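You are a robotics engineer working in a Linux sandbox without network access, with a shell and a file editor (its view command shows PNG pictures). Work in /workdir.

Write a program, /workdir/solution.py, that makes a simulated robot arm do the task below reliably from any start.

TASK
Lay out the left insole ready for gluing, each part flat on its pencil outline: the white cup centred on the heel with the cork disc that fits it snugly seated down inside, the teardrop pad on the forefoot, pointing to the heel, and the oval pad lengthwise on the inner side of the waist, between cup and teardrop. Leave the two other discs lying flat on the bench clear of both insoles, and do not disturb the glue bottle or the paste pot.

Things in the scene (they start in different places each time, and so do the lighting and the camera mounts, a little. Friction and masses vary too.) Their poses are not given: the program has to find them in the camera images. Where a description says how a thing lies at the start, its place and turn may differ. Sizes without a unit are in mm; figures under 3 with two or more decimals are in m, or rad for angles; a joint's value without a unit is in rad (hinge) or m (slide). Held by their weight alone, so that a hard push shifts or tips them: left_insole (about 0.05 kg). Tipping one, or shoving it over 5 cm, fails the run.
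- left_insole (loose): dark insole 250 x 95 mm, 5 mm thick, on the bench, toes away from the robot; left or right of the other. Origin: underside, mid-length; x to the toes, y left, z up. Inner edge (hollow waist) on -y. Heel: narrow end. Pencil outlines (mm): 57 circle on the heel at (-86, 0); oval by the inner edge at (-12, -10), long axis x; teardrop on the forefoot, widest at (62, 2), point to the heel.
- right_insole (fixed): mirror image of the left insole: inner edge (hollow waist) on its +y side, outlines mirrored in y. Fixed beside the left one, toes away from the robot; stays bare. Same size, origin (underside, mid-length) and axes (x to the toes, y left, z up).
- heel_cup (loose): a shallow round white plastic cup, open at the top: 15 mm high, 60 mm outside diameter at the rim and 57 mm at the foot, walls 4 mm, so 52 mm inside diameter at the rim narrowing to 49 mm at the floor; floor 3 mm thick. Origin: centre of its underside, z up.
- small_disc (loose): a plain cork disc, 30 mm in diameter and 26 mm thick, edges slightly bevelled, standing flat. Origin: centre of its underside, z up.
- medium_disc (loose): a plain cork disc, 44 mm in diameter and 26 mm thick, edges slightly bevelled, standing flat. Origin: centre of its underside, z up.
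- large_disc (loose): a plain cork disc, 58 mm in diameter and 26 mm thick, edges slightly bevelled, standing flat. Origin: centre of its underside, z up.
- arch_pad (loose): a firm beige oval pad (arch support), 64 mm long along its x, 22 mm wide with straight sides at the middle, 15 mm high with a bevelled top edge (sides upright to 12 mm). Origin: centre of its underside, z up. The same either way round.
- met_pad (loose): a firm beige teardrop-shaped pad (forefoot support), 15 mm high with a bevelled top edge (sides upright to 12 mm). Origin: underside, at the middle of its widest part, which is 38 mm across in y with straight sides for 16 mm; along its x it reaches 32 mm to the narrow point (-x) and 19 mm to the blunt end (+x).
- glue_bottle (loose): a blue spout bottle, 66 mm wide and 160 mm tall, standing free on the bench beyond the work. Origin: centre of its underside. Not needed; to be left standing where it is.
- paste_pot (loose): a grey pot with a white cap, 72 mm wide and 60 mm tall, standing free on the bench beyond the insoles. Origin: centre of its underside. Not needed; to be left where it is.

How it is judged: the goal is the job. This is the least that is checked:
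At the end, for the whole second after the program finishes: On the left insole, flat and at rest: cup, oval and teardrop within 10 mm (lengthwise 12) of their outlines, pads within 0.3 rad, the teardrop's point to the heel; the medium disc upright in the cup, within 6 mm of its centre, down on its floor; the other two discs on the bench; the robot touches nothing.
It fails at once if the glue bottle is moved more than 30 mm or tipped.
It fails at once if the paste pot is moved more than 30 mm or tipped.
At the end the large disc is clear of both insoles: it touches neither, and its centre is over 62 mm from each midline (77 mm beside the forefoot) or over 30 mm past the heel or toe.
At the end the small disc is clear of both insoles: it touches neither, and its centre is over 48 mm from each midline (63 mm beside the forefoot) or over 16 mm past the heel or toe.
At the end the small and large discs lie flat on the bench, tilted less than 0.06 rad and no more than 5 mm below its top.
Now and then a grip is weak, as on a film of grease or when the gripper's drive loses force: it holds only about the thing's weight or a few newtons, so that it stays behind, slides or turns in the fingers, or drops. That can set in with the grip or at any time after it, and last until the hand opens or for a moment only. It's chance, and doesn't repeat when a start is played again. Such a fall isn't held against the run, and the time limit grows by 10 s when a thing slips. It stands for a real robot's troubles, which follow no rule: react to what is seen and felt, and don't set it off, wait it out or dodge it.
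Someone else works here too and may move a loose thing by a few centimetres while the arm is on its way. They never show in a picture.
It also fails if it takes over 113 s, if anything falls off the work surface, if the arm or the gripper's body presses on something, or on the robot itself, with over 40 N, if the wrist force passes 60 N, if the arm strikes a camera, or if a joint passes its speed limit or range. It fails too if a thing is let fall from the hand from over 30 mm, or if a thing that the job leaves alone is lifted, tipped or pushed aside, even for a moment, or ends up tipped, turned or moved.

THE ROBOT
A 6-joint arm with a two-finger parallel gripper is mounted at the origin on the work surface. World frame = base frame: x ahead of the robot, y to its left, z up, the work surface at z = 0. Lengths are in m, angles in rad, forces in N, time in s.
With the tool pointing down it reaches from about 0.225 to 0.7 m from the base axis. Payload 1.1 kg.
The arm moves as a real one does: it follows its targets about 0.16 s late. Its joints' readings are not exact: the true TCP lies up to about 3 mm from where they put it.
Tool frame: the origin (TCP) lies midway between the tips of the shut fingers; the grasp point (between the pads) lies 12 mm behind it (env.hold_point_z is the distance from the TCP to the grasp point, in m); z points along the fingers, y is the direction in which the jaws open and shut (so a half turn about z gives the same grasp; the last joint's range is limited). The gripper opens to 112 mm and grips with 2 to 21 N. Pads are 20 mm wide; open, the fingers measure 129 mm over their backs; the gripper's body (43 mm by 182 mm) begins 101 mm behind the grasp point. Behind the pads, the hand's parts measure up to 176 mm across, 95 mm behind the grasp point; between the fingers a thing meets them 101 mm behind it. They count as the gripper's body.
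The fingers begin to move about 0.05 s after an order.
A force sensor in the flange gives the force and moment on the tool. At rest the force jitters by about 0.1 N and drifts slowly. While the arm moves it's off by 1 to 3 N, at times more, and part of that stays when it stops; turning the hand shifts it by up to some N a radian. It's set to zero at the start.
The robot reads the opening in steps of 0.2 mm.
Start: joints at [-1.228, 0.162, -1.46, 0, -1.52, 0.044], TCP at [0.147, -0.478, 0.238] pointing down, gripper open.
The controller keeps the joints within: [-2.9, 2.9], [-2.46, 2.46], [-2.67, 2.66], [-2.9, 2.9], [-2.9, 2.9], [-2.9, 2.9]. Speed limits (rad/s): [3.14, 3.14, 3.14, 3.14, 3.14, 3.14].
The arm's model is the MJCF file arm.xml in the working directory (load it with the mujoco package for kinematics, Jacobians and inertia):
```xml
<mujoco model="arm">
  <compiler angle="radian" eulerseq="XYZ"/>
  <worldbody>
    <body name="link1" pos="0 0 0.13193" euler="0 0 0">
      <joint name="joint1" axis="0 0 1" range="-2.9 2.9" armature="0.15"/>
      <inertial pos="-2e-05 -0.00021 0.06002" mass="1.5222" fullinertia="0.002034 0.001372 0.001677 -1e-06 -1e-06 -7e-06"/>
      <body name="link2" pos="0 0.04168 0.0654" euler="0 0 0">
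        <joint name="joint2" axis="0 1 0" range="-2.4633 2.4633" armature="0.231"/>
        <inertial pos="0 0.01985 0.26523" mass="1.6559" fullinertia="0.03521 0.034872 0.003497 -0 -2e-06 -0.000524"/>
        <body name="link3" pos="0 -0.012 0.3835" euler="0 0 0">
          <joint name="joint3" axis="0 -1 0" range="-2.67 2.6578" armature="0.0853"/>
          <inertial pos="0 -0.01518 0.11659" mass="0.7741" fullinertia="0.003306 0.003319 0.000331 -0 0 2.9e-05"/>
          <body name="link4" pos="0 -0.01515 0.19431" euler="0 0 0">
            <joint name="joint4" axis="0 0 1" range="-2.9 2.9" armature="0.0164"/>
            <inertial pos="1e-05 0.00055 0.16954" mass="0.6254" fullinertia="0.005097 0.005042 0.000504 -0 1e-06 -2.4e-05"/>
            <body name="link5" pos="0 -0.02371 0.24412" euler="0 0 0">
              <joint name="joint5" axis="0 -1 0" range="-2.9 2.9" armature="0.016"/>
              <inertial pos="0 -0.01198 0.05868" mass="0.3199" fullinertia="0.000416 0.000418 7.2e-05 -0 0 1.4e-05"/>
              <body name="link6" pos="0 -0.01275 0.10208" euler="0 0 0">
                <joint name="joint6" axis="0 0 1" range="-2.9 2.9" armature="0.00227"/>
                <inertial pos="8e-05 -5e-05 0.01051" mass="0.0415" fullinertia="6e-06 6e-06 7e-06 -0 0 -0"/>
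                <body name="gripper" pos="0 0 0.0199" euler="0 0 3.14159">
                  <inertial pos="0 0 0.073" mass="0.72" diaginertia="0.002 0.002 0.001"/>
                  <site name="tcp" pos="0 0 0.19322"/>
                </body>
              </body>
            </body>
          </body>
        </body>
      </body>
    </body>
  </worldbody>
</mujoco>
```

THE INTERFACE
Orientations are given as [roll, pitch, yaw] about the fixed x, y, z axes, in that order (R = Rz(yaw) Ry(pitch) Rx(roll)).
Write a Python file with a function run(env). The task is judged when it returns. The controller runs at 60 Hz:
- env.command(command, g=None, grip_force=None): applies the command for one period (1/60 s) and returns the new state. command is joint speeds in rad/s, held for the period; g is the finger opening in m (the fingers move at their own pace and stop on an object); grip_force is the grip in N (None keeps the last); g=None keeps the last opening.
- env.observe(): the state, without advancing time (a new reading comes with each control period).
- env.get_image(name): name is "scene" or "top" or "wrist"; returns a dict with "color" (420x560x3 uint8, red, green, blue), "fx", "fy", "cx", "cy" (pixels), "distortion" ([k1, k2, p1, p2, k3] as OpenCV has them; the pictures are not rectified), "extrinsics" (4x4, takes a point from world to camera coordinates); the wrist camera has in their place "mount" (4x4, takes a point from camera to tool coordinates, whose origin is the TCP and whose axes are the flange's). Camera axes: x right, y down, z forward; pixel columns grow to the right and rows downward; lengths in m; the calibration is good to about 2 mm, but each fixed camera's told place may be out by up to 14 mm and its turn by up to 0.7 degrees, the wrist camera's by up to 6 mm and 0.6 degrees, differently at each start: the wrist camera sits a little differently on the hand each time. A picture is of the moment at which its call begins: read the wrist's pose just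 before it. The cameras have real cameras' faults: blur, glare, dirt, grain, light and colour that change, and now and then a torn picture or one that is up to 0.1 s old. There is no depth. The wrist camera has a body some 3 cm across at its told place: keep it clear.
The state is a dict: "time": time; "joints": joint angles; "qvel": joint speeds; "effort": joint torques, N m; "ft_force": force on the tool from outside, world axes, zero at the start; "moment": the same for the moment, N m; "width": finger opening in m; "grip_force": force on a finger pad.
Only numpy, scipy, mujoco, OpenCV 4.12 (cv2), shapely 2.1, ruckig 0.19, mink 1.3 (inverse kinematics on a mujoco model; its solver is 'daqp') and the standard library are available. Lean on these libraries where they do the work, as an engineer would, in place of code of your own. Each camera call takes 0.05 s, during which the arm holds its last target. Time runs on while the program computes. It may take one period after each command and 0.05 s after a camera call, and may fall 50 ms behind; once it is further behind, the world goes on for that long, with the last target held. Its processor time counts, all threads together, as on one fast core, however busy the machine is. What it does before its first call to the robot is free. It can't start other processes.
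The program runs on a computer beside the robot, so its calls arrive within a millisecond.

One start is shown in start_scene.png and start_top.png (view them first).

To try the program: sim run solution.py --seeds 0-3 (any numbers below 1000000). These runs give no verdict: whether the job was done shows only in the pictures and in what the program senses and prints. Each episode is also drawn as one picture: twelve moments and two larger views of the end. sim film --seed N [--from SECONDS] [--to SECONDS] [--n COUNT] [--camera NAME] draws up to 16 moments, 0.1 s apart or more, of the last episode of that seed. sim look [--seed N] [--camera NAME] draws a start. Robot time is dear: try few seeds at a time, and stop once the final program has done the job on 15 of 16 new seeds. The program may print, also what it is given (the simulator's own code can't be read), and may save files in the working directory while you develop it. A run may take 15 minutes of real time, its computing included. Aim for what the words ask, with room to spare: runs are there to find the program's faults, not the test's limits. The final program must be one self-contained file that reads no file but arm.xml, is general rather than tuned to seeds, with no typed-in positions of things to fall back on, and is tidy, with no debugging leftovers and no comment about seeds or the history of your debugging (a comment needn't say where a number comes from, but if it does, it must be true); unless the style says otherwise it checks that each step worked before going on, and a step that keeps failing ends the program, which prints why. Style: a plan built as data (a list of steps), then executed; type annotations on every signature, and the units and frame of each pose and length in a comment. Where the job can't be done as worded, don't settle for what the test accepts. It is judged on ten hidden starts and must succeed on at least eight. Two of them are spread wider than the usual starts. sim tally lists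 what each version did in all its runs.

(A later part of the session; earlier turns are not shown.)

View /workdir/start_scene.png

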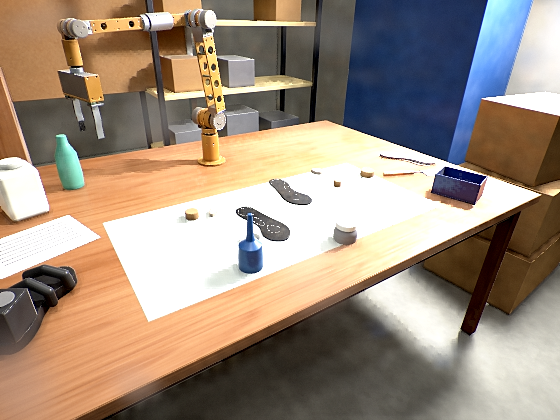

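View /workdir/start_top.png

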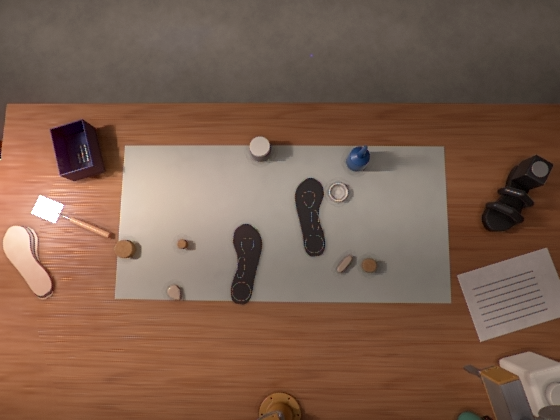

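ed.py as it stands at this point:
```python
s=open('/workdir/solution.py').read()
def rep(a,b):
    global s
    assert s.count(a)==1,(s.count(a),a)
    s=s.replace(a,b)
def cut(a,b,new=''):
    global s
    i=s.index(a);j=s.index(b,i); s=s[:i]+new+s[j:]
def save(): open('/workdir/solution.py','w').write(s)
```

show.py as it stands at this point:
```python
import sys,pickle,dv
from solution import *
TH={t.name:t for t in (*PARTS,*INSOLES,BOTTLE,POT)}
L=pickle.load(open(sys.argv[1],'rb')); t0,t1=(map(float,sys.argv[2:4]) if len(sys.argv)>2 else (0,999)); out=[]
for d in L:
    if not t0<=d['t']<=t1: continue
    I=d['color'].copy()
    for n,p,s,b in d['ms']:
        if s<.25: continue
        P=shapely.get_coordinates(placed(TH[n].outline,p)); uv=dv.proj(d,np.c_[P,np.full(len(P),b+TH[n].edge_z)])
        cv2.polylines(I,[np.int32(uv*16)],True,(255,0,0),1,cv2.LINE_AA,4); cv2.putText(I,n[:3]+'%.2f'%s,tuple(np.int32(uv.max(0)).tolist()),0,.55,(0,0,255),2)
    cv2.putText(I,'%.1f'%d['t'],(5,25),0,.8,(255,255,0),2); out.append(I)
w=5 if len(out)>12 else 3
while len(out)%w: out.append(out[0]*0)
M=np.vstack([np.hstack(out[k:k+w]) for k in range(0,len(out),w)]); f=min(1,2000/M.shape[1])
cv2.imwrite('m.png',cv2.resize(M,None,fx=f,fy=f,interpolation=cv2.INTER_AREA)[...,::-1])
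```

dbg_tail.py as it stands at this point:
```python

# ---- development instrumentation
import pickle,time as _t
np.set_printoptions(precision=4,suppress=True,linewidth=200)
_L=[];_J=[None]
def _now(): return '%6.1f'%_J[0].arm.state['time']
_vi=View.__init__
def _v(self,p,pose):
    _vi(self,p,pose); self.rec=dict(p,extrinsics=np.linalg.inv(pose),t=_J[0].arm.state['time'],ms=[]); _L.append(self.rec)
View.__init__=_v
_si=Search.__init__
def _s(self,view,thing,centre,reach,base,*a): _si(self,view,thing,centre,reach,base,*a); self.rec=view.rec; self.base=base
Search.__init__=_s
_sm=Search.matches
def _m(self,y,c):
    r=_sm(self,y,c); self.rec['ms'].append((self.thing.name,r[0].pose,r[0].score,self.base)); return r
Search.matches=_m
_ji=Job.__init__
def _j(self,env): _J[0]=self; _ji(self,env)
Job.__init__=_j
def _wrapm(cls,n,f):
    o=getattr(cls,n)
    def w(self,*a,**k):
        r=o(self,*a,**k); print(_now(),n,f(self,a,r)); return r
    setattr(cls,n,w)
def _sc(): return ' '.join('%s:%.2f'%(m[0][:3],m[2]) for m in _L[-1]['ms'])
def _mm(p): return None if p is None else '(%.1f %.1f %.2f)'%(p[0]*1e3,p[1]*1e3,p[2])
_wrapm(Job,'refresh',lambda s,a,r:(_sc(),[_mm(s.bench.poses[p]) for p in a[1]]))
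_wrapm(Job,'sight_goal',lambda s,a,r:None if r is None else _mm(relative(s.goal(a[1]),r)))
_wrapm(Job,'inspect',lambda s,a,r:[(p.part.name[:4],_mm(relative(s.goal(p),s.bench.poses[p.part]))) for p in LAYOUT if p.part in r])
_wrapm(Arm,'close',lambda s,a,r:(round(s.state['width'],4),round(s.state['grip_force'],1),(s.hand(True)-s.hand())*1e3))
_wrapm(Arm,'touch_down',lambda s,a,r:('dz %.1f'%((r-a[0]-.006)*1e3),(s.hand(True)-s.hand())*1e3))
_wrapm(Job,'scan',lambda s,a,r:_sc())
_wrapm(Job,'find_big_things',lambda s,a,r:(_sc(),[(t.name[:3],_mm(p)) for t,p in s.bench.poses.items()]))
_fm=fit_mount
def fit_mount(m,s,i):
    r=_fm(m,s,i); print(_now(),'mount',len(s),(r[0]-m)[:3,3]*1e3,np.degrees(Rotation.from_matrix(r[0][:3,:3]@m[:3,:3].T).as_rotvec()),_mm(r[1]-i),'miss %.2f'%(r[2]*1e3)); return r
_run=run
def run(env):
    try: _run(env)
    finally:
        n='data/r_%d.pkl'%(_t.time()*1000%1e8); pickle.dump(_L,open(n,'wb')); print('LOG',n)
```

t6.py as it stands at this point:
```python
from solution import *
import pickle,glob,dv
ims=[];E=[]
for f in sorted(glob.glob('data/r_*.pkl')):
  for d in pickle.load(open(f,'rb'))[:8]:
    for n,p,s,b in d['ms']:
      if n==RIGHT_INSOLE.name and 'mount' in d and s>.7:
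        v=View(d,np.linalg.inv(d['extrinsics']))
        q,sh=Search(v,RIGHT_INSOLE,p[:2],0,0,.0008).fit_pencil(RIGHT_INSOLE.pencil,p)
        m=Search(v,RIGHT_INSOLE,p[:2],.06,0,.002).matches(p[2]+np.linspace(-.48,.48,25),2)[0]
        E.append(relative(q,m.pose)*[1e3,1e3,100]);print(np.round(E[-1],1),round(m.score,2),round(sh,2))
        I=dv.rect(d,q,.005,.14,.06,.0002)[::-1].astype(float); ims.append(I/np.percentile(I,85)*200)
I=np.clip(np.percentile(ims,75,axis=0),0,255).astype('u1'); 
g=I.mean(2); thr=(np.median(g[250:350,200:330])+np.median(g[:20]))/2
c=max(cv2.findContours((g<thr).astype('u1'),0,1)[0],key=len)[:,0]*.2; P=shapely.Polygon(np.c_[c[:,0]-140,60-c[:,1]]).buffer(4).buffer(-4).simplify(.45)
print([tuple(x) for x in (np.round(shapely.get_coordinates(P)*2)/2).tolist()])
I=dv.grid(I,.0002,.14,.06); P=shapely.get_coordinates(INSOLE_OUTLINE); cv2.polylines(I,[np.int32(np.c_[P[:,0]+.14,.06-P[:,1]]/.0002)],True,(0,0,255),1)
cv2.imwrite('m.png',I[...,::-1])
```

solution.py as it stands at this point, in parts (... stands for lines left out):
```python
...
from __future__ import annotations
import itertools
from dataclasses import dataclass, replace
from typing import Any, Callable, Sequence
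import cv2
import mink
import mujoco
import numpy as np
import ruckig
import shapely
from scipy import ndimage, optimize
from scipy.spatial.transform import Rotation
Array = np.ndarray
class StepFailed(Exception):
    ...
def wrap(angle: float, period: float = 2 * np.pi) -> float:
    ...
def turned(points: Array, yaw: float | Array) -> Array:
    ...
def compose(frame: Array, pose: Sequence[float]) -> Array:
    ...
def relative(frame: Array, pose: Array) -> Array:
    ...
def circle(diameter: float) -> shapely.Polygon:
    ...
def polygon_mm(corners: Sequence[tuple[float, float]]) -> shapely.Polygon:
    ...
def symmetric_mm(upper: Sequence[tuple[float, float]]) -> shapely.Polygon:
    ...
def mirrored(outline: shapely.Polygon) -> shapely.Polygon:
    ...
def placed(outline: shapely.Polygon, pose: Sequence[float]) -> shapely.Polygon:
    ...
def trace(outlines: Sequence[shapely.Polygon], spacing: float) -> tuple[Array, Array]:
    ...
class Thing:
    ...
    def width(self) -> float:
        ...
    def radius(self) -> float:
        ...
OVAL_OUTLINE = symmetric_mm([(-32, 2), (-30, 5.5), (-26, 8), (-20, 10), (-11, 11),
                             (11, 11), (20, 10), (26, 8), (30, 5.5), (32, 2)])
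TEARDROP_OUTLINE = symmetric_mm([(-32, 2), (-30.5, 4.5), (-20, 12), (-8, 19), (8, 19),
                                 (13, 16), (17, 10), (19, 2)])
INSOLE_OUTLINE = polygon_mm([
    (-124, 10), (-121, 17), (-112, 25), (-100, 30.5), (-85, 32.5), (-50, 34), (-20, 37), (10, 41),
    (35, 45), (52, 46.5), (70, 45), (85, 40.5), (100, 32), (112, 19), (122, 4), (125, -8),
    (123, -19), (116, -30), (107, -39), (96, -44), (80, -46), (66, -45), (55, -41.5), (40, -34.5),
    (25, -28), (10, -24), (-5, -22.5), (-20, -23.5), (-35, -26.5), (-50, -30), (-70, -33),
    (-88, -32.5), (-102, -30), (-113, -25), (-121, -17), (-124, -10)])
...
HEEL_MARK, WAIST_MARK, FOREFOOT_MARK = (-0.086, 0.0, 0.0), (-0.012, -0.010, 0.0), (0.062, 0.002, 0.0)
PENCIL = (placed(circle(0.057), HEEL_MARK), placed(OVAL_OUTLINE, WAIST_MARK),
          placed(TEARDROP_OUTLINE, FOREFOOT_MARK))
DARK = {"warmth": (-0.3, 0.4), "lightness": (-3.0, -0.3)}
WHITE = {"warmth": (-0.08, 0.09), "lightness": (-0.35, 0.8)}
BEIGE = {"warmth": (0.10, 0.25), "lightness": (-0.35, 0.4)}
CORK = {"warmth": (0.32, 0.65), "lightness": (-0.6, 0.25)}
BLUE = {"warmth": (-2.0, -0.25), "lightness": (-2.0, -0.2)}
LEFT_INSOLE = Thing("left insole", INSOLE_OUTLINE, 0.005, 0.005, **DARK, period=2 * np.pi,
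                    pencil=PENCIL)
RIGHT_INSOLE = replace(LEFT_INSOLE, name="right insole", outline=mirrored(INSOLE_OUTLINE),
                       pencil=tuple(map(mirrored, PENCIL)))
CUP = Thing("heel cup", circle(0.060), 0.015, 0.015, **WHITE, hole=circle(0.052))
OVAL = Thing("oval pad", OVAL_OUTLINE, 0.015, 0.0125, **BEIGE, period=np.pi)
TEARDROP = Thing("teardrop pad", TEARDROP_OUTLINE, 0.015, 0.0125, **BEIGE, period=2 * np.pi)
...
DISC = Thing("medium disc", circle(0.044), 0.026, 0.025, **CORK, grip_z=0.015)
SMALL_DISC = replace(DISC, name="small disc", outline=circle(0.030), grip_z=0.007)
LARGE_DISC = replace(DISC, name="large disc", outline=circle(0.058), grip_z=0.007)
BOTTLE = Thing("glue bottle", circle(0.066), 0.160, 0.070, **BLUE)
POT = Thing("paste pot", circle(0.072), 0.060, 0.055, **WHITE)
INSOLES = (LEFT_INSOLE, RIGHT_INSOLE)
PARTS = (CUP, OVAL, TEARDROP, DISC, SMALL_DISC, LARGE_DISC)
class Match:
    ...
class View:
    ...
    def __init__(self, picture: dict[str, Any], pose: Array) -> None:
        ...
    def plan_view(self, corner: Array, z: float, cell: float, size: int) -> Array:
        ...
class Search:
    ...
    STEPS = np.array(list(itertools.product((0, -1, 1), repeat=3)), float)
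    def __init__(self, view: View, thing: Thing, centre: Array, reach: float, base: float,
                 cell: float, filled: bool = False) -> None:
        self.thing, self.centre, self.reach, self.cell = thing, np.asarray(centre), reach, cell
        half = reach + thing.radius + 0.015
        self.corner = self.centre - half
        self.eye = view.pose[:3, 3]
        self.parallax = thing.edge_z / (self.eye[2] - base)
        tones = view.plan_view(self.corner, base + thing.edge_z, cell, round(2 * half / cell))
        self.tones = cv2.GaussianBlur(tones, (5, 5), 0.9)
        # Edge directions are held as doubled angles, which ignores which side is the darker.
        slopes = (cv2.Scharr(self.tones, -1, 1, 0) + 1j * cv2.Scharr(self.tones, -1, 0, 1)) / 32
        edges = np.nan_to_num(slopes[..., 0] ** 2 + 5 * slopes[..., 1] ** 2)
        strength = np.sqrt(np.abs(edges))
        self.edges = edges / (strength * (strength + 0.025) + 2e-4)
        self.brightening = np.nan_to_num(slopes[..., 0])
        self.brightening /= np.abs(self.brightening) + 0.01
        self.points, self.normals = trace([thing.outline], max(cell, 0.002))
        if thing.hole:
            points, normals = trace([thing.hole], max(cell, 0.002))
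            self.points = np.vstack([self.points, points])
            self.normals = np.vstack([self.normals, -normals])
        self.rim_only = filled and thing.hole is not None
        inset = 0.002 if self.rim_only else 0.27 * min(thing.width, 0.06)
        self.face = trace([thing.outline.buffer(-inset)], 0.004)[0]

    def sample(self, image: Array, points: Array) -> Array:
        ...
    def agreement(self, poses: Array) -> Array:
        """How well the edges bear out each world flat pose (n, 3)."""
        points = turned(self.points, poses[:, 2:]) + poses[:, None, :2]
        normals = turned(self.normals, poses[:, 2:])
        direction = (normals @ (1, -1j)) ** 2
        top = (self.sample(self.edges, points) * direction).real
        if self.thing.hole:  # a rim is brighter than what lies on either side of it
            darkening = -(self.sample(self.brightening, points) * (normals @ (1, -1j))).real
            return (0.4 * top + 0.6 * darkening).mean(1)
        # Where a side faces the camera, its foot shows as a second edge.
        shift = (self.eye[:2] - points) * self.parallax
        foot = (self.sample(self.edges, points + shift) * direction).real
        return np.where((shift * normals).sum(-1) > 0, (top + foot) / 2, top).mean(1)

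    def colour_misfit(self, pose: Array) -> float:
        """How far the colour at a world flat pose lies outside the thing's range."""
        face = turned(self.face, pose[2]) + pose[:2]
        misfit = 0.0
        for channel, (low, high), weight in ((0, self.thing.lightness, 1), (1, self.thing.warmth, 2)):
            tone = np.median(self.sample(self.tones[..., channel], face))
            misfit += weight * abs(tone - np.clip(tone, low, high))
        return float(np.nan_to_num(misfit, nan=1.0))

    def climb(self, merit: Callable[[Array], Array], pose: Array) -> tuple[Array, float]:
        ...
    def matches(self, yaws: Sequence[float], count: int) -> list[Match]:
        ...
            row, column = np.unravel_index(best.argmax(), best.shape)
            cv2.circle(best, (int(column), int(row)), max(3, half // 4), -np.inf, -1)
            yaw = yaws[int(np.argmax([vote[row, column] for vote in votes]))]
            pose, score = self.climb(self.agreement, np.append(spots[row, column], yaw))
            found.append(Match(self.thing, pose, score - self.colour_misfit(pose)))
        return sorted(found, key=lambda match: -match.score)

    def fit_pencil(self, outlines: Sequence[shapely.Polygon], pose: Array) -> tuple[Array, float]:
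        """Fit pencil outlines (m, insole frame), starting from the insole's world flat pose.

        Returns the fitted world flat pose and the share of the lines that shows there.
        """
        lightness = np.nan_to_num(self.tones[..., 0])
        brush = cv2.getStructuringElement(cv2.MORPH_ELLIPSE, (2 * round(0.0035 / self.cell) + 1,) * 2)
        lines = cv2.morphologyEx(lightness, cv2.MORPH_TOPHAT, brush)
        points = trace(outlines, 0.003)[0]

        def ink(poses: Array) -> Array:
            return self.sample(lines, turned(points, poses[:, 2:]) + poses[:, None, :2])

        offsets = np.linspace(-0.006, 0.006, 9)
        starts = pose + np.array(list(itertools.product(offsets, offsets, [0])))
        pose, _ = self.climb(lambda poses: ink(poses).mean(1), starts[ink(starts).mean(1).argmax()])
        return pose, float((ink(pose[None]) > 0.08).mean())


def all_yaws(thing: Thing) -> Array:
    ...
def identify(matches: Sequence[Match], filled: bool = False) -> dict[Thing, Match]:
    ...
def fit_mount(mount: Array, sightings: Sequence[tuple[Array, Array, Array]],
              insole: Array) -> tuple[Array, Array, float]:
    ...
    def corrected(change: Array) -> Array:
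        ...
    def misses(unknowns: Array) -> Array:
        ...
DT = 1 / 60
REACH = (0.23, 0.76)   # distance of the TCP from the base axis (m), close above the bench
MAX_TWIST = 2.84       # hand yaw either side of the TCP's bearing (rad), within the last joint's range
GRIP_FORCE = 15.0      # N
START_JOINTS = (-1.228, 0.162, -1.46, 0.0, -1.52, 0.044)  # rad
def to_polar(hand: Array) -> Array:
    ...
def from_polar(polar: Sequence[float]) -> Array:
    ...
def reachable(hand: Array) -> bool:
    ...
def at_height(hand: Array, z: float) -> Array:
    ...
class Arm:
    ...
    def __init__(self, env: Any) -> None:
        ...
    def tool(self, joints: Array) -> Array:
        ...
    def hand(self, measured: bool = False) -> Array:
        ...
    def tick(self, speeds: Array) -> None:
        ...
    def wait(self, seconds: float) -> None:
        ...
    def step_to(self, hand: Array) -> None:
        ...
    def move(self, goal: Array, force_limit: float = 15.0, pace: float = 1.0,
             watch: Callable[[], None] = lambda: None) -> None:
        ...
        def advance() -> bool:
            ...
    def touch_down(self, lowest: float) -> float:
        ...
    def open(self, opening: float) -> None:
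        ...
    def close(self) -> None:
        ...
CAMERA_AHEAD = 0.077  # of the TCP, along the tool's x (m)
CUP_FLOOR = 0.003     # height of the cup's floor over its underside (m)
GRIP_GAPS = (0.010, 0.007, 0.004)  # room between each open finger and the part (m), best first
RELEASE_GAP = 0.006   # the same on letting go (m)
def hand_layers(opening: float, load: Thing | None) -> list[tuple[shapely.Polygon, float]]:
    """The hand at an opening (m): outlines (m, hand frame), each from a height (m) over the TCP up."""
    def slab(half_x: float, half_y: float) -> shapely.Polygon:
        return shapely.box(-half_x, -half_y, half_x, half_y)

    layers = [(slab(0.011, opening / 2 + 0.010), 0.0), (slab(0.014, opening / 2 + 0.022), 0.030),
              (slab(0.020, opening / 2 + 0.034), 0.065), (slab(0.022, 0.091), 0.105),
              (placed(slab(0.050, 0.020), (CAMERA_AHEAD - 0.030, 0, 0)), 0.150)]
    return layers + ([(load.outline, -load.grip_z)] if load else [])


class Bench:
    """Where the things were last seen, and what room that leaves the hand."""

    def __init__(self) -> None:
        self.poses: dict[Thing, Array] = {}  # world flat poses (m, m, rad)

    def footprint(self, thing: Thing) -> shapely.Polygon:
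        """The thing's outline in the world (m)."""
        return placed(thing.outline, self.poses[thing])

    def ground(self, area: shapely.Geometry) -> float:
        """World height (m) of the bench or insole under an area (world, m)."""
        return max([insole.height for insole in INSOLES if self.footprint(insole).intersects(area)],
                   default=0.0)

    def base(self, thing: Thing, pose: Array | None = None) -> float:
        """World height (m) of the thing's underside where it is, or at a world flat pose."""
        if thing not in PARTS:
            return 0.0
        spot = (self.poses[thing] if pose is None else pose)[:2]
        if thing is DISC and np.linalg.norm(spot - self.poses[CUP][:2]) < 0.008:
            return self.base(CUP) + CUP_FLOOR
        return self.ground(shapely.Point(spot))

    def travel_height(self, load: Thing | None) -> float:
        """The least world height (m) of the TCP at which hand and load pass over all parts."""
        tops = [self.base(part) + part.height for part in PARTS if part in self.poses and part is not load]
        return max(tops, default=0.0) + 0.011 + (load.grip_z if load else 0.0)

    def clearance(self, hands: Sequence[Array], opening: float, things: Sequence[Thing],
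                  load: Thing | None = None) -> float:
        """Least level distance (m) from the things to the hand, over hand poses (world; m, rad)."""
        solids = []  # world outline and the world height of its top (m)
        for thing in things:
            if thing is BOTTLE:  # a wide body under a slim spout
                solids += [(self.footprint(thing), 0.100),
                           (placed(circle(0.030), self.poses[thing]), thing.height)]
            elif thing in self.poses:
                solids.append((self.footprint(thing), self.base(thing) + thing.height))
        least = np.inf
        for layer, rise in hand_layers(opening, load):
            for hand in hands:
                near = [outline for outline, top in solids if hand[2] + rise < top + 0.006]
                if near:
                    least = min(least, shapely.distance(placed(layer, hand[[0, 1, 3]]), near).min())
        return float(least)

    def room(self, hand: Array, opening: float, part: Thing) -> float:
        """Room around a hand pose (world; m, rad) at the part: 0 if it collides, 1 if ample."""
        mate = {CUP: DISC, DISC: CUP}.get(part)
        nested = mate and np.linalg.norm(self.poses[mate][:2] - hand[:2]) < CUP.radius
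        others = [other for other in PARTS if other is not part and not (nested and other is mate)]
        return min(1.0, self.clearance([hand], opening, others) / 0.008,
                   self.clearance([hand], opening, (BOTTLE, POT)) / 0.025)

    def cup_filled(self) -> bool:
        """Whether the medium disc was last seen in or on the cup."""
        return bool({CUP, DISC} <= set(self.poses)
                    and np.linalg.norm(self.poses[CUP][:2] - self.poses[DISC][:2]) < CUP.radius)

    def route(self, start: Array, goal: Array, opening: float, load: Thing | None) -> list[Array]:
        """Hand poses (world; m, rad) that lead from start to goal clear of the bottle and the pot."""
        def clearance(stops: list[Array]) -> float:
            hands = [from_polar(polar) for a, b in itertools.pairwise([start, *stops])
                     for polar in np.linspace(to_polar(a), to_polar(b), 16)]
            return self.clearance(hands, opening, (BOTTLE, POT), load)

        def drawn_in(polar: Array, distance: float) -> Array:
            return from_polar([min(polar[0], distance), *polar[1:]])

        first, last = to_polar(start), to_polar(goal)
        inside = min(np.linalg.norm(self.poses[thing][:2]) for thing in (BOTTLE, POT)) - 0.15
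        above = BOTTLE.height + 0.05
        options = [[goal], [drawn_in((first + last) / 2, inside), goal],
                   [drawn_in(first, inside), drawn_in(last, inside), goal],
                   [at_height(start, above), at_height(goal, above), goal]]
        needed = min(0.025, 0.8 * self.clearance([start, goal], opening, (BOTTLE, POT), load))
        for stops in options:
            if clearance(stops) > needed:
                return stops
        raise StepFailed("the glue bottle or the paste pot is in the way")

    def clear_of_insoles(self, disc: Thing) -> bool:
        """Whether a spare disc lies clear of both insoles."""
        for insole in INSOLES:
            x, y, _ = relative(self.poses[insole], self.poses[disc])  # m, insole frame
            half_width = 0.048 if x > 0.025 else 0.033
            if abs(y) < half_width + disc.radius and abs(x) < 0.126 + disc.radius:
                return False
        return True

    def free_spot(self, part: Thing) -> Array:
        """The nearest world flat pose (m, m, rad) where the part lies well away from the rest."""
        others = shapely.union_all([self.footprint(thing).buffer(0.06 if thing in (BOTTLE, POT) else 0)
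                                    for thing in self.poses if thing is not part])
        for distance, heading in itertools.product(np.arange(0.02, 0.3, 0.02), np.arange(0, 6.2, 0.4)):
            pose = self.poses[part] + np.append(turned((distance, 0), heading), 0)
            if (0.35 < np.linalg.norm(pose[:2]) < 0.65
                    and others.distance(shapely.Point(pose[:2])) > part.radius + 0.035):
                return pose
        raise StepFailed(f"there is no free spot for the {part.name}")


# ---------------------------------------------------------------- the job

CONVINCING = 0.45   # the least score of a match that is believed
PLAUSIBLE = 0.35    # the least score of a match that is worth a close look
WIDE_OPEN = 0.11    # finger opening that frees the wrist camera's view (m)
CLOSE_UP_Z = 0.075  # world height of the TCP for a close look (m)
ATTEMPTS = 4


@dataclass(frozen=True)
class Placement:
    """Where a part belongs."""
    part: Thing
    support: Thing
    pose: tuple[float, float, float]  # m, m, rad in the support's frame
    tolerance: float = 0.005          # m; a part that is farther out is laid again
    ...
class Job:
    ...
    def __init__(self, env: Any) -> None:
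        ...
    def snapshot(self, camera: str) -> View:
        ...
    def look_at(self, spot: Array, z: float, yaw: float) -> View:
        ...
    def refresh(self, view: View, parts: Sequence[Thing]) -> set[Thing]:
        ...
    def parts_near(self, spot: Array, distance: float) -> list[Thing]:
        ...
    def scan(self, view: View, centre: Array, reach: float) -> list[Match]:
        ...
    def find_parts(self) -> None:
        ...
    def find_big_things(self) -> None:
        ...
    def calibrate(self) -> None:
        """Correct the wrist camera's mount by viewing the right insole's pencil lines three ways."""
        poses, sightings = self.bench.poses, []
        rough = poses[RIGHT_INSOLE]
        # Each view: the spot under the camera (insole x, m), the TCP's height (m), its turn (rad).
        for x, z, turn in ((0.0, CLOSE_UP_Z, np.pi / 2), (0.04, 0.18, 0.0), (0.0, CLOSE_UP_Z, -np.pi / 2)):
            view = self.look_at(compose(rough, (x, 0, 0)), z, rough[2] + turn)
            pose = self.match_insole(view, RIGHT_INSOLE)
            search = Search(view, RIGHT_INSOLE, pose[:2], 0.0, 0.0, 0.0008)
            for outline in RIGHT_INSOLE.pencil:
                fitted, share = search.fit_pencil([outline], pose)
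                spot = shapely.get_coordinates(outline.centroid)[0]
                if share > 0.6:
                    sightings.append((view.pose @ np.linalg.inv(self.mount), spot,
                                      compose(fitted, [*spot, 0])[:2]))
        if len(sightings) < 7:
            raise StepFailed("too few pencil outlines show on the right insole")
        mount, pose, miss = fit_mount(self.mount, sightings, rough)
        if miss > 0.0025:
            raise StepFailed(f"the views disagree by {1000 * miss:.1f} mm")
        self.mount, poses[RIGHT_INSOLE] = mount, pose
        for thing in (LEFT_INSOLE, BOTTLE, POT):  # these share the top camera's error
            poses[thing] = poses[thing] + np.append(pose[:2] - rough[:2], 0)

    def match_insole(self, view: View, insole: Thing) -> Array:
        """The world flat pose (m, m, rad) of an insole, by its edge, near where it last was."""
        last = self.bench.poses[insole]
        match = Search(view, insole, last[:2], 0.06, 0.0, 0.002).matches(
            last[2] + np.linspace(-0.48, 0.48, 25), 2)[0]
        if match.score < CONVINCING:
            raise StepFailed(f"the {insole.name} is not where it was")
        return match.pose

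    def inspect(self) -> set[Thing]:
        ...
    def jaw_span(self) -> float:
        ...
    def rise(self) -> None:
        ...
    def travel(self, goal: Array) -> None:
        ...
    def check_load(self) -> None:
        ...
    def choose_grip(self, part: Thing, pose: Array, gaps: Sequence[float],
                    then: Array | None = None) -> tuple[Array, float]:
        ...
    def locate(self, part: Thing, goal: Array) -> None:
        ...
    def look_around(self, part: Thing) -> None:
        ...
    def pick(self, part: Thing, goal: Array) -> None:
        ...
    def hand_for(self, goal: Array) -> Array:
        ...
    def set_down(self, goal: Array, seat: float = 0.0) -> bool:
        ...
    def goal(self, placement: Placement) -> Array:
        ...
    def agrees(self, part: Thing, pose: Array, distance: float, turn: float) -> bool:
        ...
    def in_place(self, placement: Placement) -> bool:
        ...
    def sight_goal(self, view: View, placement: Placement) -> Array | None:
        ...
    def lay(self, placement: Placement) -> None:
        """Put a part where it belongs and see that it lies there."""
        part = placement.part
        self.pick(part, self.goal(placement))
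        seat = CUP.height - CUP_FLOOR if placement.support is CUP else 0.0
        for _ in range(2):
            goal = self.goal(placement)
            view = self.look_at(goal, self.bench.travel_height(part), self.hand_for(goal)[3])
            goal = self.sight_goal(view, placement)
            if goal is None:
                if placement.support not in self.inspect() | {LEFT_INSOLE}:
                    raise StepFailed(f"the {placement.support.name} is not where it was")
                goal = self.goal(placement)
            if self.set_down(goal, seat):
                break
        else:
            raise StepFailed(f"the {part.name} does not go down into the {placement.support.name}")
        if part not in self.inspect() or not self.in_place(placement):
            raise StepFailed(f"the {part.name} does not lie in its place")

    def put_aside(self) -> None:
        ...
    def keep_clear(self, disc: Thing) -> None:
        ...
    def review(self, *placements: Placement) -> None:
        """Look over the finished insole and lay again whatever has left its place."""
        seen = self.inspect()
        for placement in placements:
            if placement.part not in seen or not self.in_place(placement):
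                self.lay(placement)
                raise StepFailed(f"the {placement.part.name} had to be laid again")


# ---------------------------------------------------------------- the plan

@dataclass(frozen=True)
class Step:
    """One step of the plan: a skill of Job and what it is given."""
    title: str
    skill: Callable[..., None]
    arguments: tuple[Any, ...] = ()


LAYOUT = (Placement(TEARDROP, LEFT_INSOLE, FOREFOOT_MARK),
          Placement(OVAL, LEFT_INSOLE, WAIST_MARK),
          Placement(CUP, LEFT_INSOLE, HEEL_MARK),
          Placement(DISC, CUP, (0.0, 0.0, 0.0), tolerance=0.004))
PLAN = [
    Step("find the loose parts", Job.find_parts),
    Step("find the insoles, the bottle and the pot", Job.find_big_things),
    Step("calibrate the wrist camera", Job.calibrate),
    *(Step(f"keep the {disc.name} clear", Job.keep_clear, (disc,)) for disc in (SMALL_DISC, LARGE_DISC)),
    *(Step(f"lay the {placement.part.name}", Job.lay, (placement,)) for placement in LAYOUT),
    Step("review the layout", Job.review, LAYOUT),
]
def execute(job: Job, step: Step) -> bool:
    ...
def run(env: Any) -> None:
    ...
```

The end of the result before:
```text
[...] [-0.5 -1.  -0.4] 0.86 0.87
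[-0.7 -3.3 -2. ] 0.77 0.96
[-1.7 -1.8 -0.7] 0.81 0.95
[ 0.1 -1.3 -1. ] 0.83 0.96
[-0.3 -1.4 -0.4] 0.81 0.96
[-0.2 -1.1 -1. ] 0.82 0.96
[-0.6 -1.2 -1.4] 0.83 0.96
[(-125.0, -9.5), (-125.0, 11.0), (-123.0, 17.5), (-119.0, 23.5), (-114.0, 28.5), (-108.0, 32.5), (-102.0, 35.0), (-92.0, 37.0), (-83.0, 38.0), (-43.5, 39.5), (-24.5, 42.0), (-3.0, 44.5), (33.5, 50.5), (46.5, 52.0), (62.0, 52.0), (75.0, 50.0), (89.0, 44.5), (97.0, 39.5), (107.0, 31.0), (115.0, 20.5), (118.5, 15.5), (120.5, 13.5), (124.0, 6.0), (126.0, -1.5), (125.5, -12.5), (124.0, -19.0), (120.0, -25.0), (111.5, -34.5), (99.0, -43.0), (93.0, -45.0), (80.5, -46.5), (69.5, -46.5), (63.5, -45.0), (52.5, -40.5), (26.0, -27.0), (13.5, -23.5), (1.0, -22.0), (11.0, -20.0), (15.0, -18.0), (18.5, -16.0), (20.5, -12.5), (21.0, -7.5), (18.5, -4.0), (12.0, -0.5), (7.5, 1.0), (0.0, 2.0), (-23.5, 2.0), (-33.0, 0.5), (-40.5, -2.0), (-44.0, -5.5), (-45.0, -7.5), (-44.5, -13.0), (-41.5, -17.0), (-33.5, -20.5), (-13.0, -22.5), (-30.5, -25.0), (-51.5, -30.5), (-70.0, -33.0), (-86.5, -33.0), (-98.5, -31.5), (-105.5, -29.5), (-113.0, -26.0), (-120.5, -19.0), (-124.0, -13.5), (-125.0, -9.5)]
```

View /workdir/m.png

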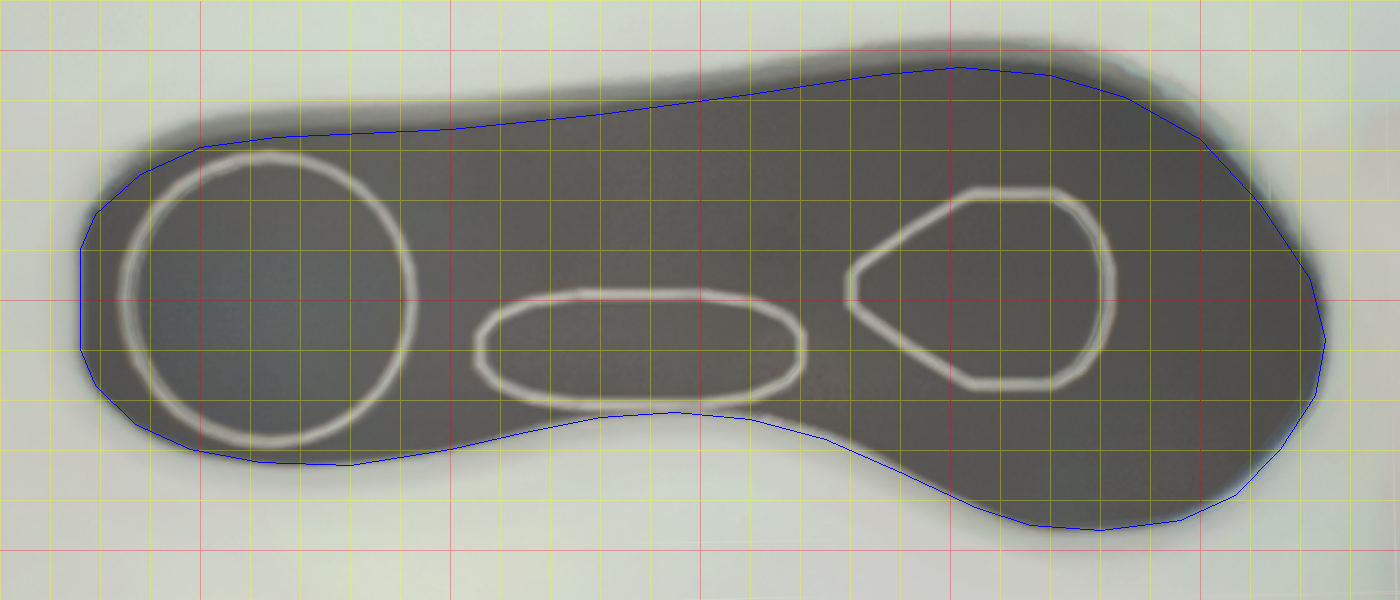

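```bash
cd /workdir; python - <<'E'
from ed import *
rep('''        self.brightening = np.nan_to_num(slopes[..., 0])
        self.brightening /= np.abs(self.brightening) + 0.01
''','''        self.slope = np.nan_to_num(slopes[..., 0])  # of the lightness, per cell, as x + iy
''')
rep('''            darkening = -(self.sample(self.brightening, points) * (normals @ (1, -1j))).real
''','''            slope = self.sample(self.slope, points)
            darkening = -(slope * (normals @ (1, -1j))).real / (np.abs(slope) + 0.01)
''')
cut('''        misfit = 0.0
''','    def climb','''        tones = np.array([self.sample(self.tones[..., channel], face) for channel in (0, 1)])
        if np.isnan(tones).mean() > 0.3:  # mostly outside the picture
            return 1.0
        lightness, warmth = np.nanmedian(tones, 1)
        return float(abs(lightness - np.clip(lightness, *self.thing.lightness))
                     + 2 * abs(warmth - np.clip(warmth, *self.thing.warmth)))

''')
rep("# mostly outside","# too much of it is outside")
rep('''    def fit_pencil''','''    def fit_dark_edge(self, pose: Array) -> Array:
        """Move a dark thing's world flat pose onto its steepest edges, and so off its shadow."""
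        def steepness(poses: Array) -> Array:
            slope = self.sample(self.slope, turned(self.points, poses[:, 2:]) + poses[:, None, :2])
            rise = (slope * (turned(self.normals, poses[:, 2:]) @ (1, -1j))).real
            return (np.maximum(rise, 0) ** 2).mean(1)

        return self.climb(steepness, pose)[0]

    def fit_pencil''')
rep('''is not where it was")
        return match.pose''','''is not where it was")
        return Search(view, insole, match.pose[:2], 0.0, 0.0, 0.001).fit_dark_edge(match.pose)''')
rep("(0.04, 0.18, 0.0)","(0.06, 0.18, 0.0)")
rep("tolerance: float = 0.005 ","tolerance: float = 0.006 ")
rep("tolerance=0.004","tolerance=0.0045")
save()
E
sed -i 's/E.append(relative(q,m.pose)/E.append(relative(q,Search(v,RIGHT_INSOLE,p[:2],0,0,.001).fit_dark_edge(m.pose))/' t6.py; python t6.py | head -17
python - <<'E'
s=open('/workdir/dbg_tail.py').read()
s=s.replace("_run=run","""_F=[]
_tk=Arm.tick
def _tick(self,v):
    _tk(self,v); s=self.state; _F.append([s['time'],*s['ft_force'],s['width'],s['grip_force'],*s['joints'],_J[0].load is not None])
Arm.tick=_tick
_run=run""").replace("print('LOG',n)","print('LOG',n); np.save(n[:-4],np.array(_F))").replace("_wrapm(Job,'scan',lambda s,a,r:_sc())\n","")
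s=s.replace("(s.hand(True)-s.hand())*1e3))\n_wrapm(Job,'find_big","round(s.state['grip_force'],1),np.round([f[3] for f in _F[-60::3]],1).tolist()))\n_wrapm(Job,'find_big").replace(",(s.hand(True)-s.hand())*1e3","")
open('/workdir/dbg_tail.py','w').write(s)
E
cat solution.py dbg_tail.py > dev.py; sim run dev.py --seeds 0-3 > o.txt; grep -v 'refresh' o.txt
```

```text
[-1.4  0.8  0.3] 0.82 0.96
[-0.6  0.5  0.4] 0.83 0.96
[ 1.4 -0.7 -1.2] 0.84 0.96
[-1.2  0.8  0.2] 0.82 0.96
[-0.1  0.2 -0.2] 0.83 0.96
[-0.6  0.4  0.2] 0.84 0.96
[ 0.1 -0.4 -2.3] 0.83 0.97
[-0.3 -0.8 -2.5] 0.83 0.97
[-2.2 -0.8 -0.8] 0.86 0.93
[-0.1 -0.6 -0.7] 0.73 0.96
[-1.7 -0.6 -0.8] 0.86 0.87
[ 1.6 -6.2  0. ] 0.77 0.96
[0.  0.3 0.1] 0.81 0.95
[ 1.6 -0.1 -0.2] 0.83 0.96
[-0.1 -0.3  0. ] 0.81 0.96
[-0.2 -0.1 -0.4] 0.82 0.96
[-0.5 -0.4 -0.8] 0.83 0.96
seed 0: ran (61.69 s, 4.33 s of it while the program computed)
  peaks (forces smoothed over 0.04 s; joint_speed as a share of its limit): {'wrist_N': 3.8, 'joint_speed': 0.75}
  printed:
      16.1 mount 9 [ 2.3735 -0.4355  2.2464] [-0.1356  0.1696  0.0101] (-7.4 2.1 0.02) miss 0.16
      20.6 close (0.0378, 15.0)
      22.9 sight_goal (-3.0 -1.2 0.01)
      25.2 touch_down ('dz -0.0', 15.0, [-0.2, 0.0, -0.3, 0.5, -0.1, 0.4, -0.1, -0.0, -0.2, 0.1, 0.1, -0.1, -0.1, -0.7, -0.2, -0.3, -0.3, 1.2, 1.9, 2.8])
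      27.3 inspect [('tear', '(-0.4 -0.2 -0.02)')]
      31.2 close (0.0219, 15.0)
      33.1 sight_goal (0.4 -0.2 -0.02)
      35.3 touch_down ('dz -0.1', 15.0, [0.1, -0.0, -0.2, 0.5, -0.0, 0.1, 0.5, 0.5, 0.5, 0.5, 0.4, 0.2, -0.1, -0.4, -0.1, -0.2, -0.2, 0.1, 1.5, 3.2])
      37.5 inspect [('tear', '(-1.2 -0.0 -0.02)'), ('oval', '(-0.7 0.3 3.13)')]
      42.0 close (0.0588, 15.0)
      43.8 sight_goal (-0.6 1.1 -0.01)
      46.0 touch_down ('dz -0.2', 15.0, [0.5, -0.3, 0.2, -0.3, 0.2, -0.2, -0.1, -0.0, -0.1, 0.2, -0.3, 0.1, -0.3, 0.2, 0.1, 0.4, 0.3, -0.1, 1.4, 2.6])
      48.0 inspect [('tear', '(-0.5 -0.2 -0.03)'), ('oval', '(0.2 0.2 3.12)'), ('heel', '(1.0 1.4 0.15)')]
      52.3 close (0.0428, 15.0)
      54.4 sight_goal (0.0 0.0 0.00)
      57.3 touch_down ('dz -0.1', 15.0, [-0.8, -0.3, -0.1, 0.1, 0.0, 0.1, -0.0, 0.3, 0.6, 0.4, 0.1, 0.1, 0.8, 0.3, 0.6, 0.3, -0.1, 0.1, 0.3, 4.1])
      59.2 inspect [('tear', '(-0.4 -0.0 -0.02)'), ('oval', '(0.2 0.1 3.13)'), ('heel', '(1.0 1.2 0.15)'), ('medi', '(1.2 -0.3 0.00)')]
      60.0 inspect [('tear', '(-0.4 -0.1 -0.02)'), ('oval', '(0.1 0.0 3.13)'), ('heel', '(0.8 1.2 0.15)'), ('medi', '(1.5 0.0 0.00)')]
    The left insole is laid out.
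    LOG data/r_17774802.pkl
seed 1: ran (62.27 s, 4.43 s of it while the program computed)
  peaks (forces smoothed over 0.04 s; joint_speed as a share of its limit): {'wrist_N': 5.19, 'joint_speed': 0.75}
  printed:
      15.9 mount 9 [1.532  5.3329 1.2734] [-0.0078  0.1854  0.1608] (12.8 -15.5 0.02) miss 0.16
      20.5 close (0.0378, 15.0)
      22.7 sight_goal (-1.7 -2.3 0.01)
      24.9 touch_down ('dz -0.2', 15.0, [0.6, 0.2, -0.1, -0.4, 0.1, 0.3, 0.8, 0.7, 0.7, 0.9, 0.1, 0.6, -0.0, -0.2, 0.0, -0.1, 0.3, -0.3, 0.4, 3.5])
      27.0 inspect [('tear', '(0.7 -1.8 -0.01)')]
      31.2 close (0.0219, 15.0)
      33.4 sight_goal (-0.0 -0.6 -0.01)
      35.6 touch_down ('dz -0.3', 15.0, [0.0, 0.6, -0.1, -0.4, 0.2, -0.1, -0.0, 0.2, 0.5, 0.3, 0.7, 0.5, 0.3, 0.3, 0.2, -0.0, 0.0, 0.6, 0.4, 3.8])
      37.8 inspect [('tear', '(0.8 -1.6 -0.02)'), ('oval', '(0.4 -0.2 -0.02)'), ('heel', '(128.7 -129.4 -0.19)')]
      42.5 close (0.0595, 15.0)
      44.4 sight_goal (0.9 1.5 0.00)
      46.6 touch_down ('dz -0.2', 15.0, [0.7, 0.1, -0.0, 0.2, -0.3, 0.3, 0.2, 0.5, 0.4, 0.5, 0.1, 0.1, 0.0, 0.5, 0.4, 0.5, 0.3, 0.7, 0.6, 3.3])
      48.6 inspect [('tear', '(0.7 -1.3 0.00)'), ('oval', '(0.7 -1.1 0.00)'), ('heel', '(1.3 -0.7 -0.17)')]
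      52.9 close (0.0428, 15.0)
      55.0 sight_goal (0.0 0.0 0.00)
      57.9 touch_down ('dz -0.4', 15.0, [1.0, 0.2, 0.1, 0.1, 0.4, 0.2, -0.3, -0.5, -0.0, 0.7, 0.4, 0.8, 0.3, 0.2, 0.5, 0.5, 0.5, 0.3, 0.9, 5.0])
      59.8 inspect [('tear', '(0.7 -1.1 -0.00)'), ('oval', '(0.7 -0.6 0.00)'), ('heel', '(-0.2 -0.5 -0.17)'), ('medi', '(3.2 0.3 0.00)')]
      60.6 inspect [('tear', '(0.6 -1.5 -0.01)'), ('oval', '(0.8 -1.2 0.00)'), ('heel', '(-0.0 -0.8 -0.17)'), ('medi', '(2.5 0.3 0.00)')]
    The left insole is laid out.
    LOG data/r_17776612.pkl
seed 2: ran (66.68 s, 4.43 s of it while the program computed)
  peaks (forces smoothed over 0.04 s; joint_speed as a share of its limit): {'wrist_N': 4.25, 'joint_speed': 0.75}; upsets: ['heel_cup was moved 19 mm at 43.3 s']
  printed:
      16.4 mount 9 [ 3.765   0.3121 -0.3957] [0.2631 0.0539 0.1225] (-10.7 0.9 0.00) miss 0.14
      20.9 close (0.0378, 15.0)
    Could not lay the teardrop pad at 22 s: the teardrop pad slipped out of the hand.
      25.2 close (0.0378, 15.0)
      27.2 sight_goal (-1.3 -0.8 0.01)
      29.4 touch_down ('dz 0.1', 15.0, [-0.0, -0.4, 0.2, -0.6, -0.1, 0.2, 0.1, 0.6, 0.4, 0.7, 0.6, 0.2, 0.1, 0.1, 0.2, 0.5, 0.6, -0.1, 1.9, 3.2])
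      31.6 inspect [('tear', '(-0.7 -0.7 -0.02)')]
      35.8 close (0.0219, 15.0)
      37.9 sight_goal (-0.5 -0.5 -0.01)
      40.0 touch_down ('dz 0.0', 15.0, [0.6, -0.6, -0.2, -0.1, -0.0, -0.6, 0.1, 0.3, 0.3, -0.2, -0.2, 0.3, 0.3, 0.1, 0.2, 0.4, -0.3, -0.1, 0.3, 4.6])
      42.2 inspect [('tear', '(-0.6 -0.4 -0.02)'), ('oval', '(-0.7 0.3 3.13)')]
      46.6 close (0.058, 15.0)
      48.8 sight_goal (-0.5 0.7 -0.01)
      51.0 touch_down ('dz -0.4', 15.0, [-0.0, -0.7, -0.6, -0.8, -0.0, -0.1, 0.3, 0.1, 0.3, 0.3, 0.4, 0.3, 0.2, -0.2, -0.2, -0.3, -0.3, -0.0, 0.3, 3.5])
      53.1 inspect [('tear', '(-0.4 -0.6 -0.02)'), ('oval', '(-0.6 0.6 3.12)'), ('heel', '(1.1 2.2 0.13)')]
      57.5 close (0.0428, 15.0)
      59.3 sight_goal (0.0 0.0 0.00)
      62.2 touch_down ('dz -0.1', 15.0, [0.2, 0.3, 0.3, 0.0, -0.1, 0.0, -0.5, 0.5, 0.2, 0.1, -0.1, -0.0, -0.1, 0.3, 0.7, 0.4, 0.0, -0.3, 0.1, 4.1])
      64.3 inspect [('tear', '(-0.5 -0.6 -0.03)'), ('oval', '(-0.6 0.5 3.12)'), ('heel', '(0.9 1.9 0.13)'), ('medi', '(1.8 0.5 0.00)')]
      65.0 inspect [('tear', '(-0.3 -0.8 -0.03)'), ('oval', '(-0.4 0.4 3.12)'), ('heel', '(0.9 1.5 0.13)'), ('medi', '(1.8 0.5 0.00)')]
    The left insole is laid out.
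    LOG data/r_17784325.pkl
seed 3: ran (67.14 s, 4.42 s of it while the program computed)
  peaks (forces smoothed over 0.04 s; joint_speed as a share of its limit): {'wrist_N': 4.68, 'joint_speed': 0.75}; upsets: ['heel_cup was moved 25 mm at 26.3 s']
  printed:
      15.9 mount 9 [-0.8739  0.9577  2.9541] [-0.0718  0.1311  0.0099] (-1.4 12.1 0.01) miss 0.09
      20.5 close (0.0378, 15.0)
    Could not lay the teardrop pad at 21 s: the teardrop pad slipped out of the hand.
      24.8 close (0.0378, 15.0)
      26.9 sight_goal (2.0 -1.1 -0.01)
      29.1 touch_down ('dz -0.1', 15.0, [-1.0, -0.9, -0.9, -1.2, -0.4, -0.4, -0.9, -0.3, -0.8, -0.7, -0.5, -0.8, -0.2, -0.7, -0.7, -1.0, -0.9, -0.4, 0.8, 1.9])
      31.3 inspect [('tear', '(-1.1 -0.8 -0.01)')]
      35.7 close (0.0219, 15.0)
      38.0 sight_goal (-0.5 -1.1 0.01)
      40.1 touch_down ('dz 0.0', 15.0, [0.4, 0.6, -0.4, -0.7, -0.7, -0.0, 0.0, -0.6, 0.1, 0.1, 0.4, 0.4, 0.4, 0.2, -0.2, -0.5, 0.3, -0.1, -0.1, 4.4])
      42.3 inspect [('tear', '(-0.6 -0.1 -0.01)'), ('oval', '(0.5 -0.2 0.00)')]
      46.7 close (0.0588, 15.0)
      48.4 sight_goal (0.2 -0.2 -0.01)
      50.6 touch_down ('dz -0.1', 15.0, [0.3, -0.4, -0.3, -0.7, -0.4, -0.4, -0.2, -0.6, -0.2, -0.2, -0.3, -0.2, -0.4, 0.1, -0.3, -0.2, 0.1, 0.3, -0.6, 3.1])
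      52.7 inspect [('tear', '(-0.7 -0.8 -0.02)'), ('oval', '(0.4 -0.5 0.00)'), ('heel', '(1.0 -0.3 -0.04)')]
      57.3 close (0.0428, 15.0)
      59.9 sight_goal (0.0 0.0 0.00)
      62.8 touch_down ('dz -0.4', 15.0, [-0.2, -0.4, -0.5, -0.0, -0.5, 0.0, -0.4, -0.4, -0.2, -0.3, -0.8, -0.7, 0.0, 0.0, 0.1, -0.1, 0.2, -0.1, -0.2, 2.9])
      64.7 inspect [('tear', '(-0.8 -0.8 -0.02)'), ('oval', '(0.4 -0.5 0.01)'), ('heel', '(0.5 -0.8 -0.04)'), ('medi', '(2.0 0.5 0.00)')]
      65.5 inspect [('tear', '(-0.5 -0.6 -0.02)'), ('oval', '(0.3 -0.3 0.00)'), ('heel', '(0.7 -0.8 -0.04)'), ('medi', '(1.7 0.7 0.00)')]
    The left insole is laid out.
    LOG data/r_17783753.pkl
seed 0 drawn, picture: /workdir/pics/film_20_0.png
seed 1 drawn, picture: /workdir/pics/film_20_1.png
seed 2 drawn, picture: /workdir/pics/film_20_2.png
seed 3 drawn, picture: /workdir/pics/film_20_3.png
4 run
```

```bash
cd /workdir; python -c "
import numpy as np
np.set_printoptions(precision=4,suppress=True)
for f in ('17784325','17783753'):
  F=np.load(f'data/r_{f}.npy'); m=(F[:,0]>20.2)&(F[:,0]<22.3); print(F[m][::4][:,[0,3,4,5,12]])
"; python show.py data/r_17784325.pkl 17 32
```

View /workdir/m.png

```text
[[20.2083  0.0763  0.058   0.      0.    ]
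 [20.275   0.032   0.058   0.      0.    ]
 [20.3417 -0.0788  0.058   0.      0.    ]
 [20.4083 -0.0724  0.058   0.      0.    ]
 [20.475   0.4611  0.058   0.      0.    ]
 [20.5417 -0.0309  0.058   0.      0.    ]
 [20.6083  0.441   0.055   0.      0.    ]
 [20.675   0.18    0.0478  0.      0.    ]
 [20.7417  0.4789  0.0391  0.      0.    ]
 [20.8083  0.4799  0.0378 15.      0.    ]
 [20.875   0.4724  0.0378 14.9999  0.    ]
 [20.9417  0.3009  0.0378 14.9999  0.    ]
 [21.0083  0.6343  0.0378  3.2488  1.    ]
 [21.075   0.4961  0.0378  2.2959  1.    ]
 [21.1417  0.131   0.0378  2.2513  1.    ]
 [21.2083 -0.2796  0.0378  2.2486  1.    ]
 [21.275  -1.017   0.0361  0.0016  1.    ]
 [21.3417  0.069   0.0182  0.      1.    ]
 [21.4083 -0.0309  0.0047  0.      1.    ]
 [21.475   0.5025  0.0012  0.      0.    ]
 [21.5417  0.0177  0.002   0.      0.    ]
 [21.6083 -0.2614  0.009   0.      0.    ]
 [21.675  -0.1404  0.0172  0.      0.    ]
 [21.7417 -0.1318  0.0261  0.      0.    ]
 [21.8083 -0.7659  0.0349  0.      0.    ]
 [21.875   0.8728  0.0438  0.      0.    ]
 [21.9417  0.4183  0.0528  0.      0.    ]
 [22.0083  0.6729  0.0568  0.      0.    ]
 [22.075   1.4105  0.0578  0.      0.    ]
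 [22.1417  1.4469  0.058   0.      0.    ]
 [22.2083  1.0291  0.058   0.      0.    ]
 [22.275   1.0091  0.058   0.      0.    ]]
[[20.2083  0.1135  0.0535  0.      0.    ]
 [20.275   0.1065  0.0456  0.      0.    ]
 [20.3417  0.1471  0.0378 15.101   0.    ]
 [20.4083  0.308   0.0378 15.      0.    ]
 [20.475   0.2095  0.0378 15.      0.    ]
 [20.5417  0.5304  0.0378 11.2143  1.    ]
 [20.6083  0.6381  0.0378  2.9982  1.    ]
 [20.675   0.4025  0.0378  2.7274  1.    ]
 [20.7417 -0.2933  0.0378  2.7131  1.    ]
 [20.8083 -1.4644  0.0378  2.7116  1.    ]
 [20.875   0.1459  0.0324  0.0212  1.    ]
 [20.9417  0.4745  0.0147  0.      1.    ]
 [21.0083 -0.2054  0.0037  0.      1.    ]
 [21.075   0.1207  0.001   0.      0.    ]
 [21.1417  0.0472  0.0035  0.      0.    ]
 [21.2083 -0.5544  0.011   0.      0.    ]
 [21.275  -1.0144  0.0194  0.      0.    ]
 [21.3417 -1.294   0.0284  0.      0.    ]
 [21.4083 -0.1699  0.0373  0.      0.    ]
 [21.475   0.2211  0.0461  0.      0.    ]
 [21.5417 -0.7796  0.0543  0.      0.    ]
 [21.6083 -0.0592  0.057   0.      0.    ]
 [21.675   0.8037  0.0578  0.      0.    ]
 [21.7417  0.1529  0.058   0.      0.    ]
 [21.8083  0.4366  0.058   0.      0.    ]
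 [21.875  -0.1991  0.058   0.      0.    ]
 [21.9417 -0.0096  0.058   0.      0.    ]
 [22.0083 -0.2042  0.058   0.      0.    ]
 [22.075  -0.6075  0.058   0.      0.    ]]
```

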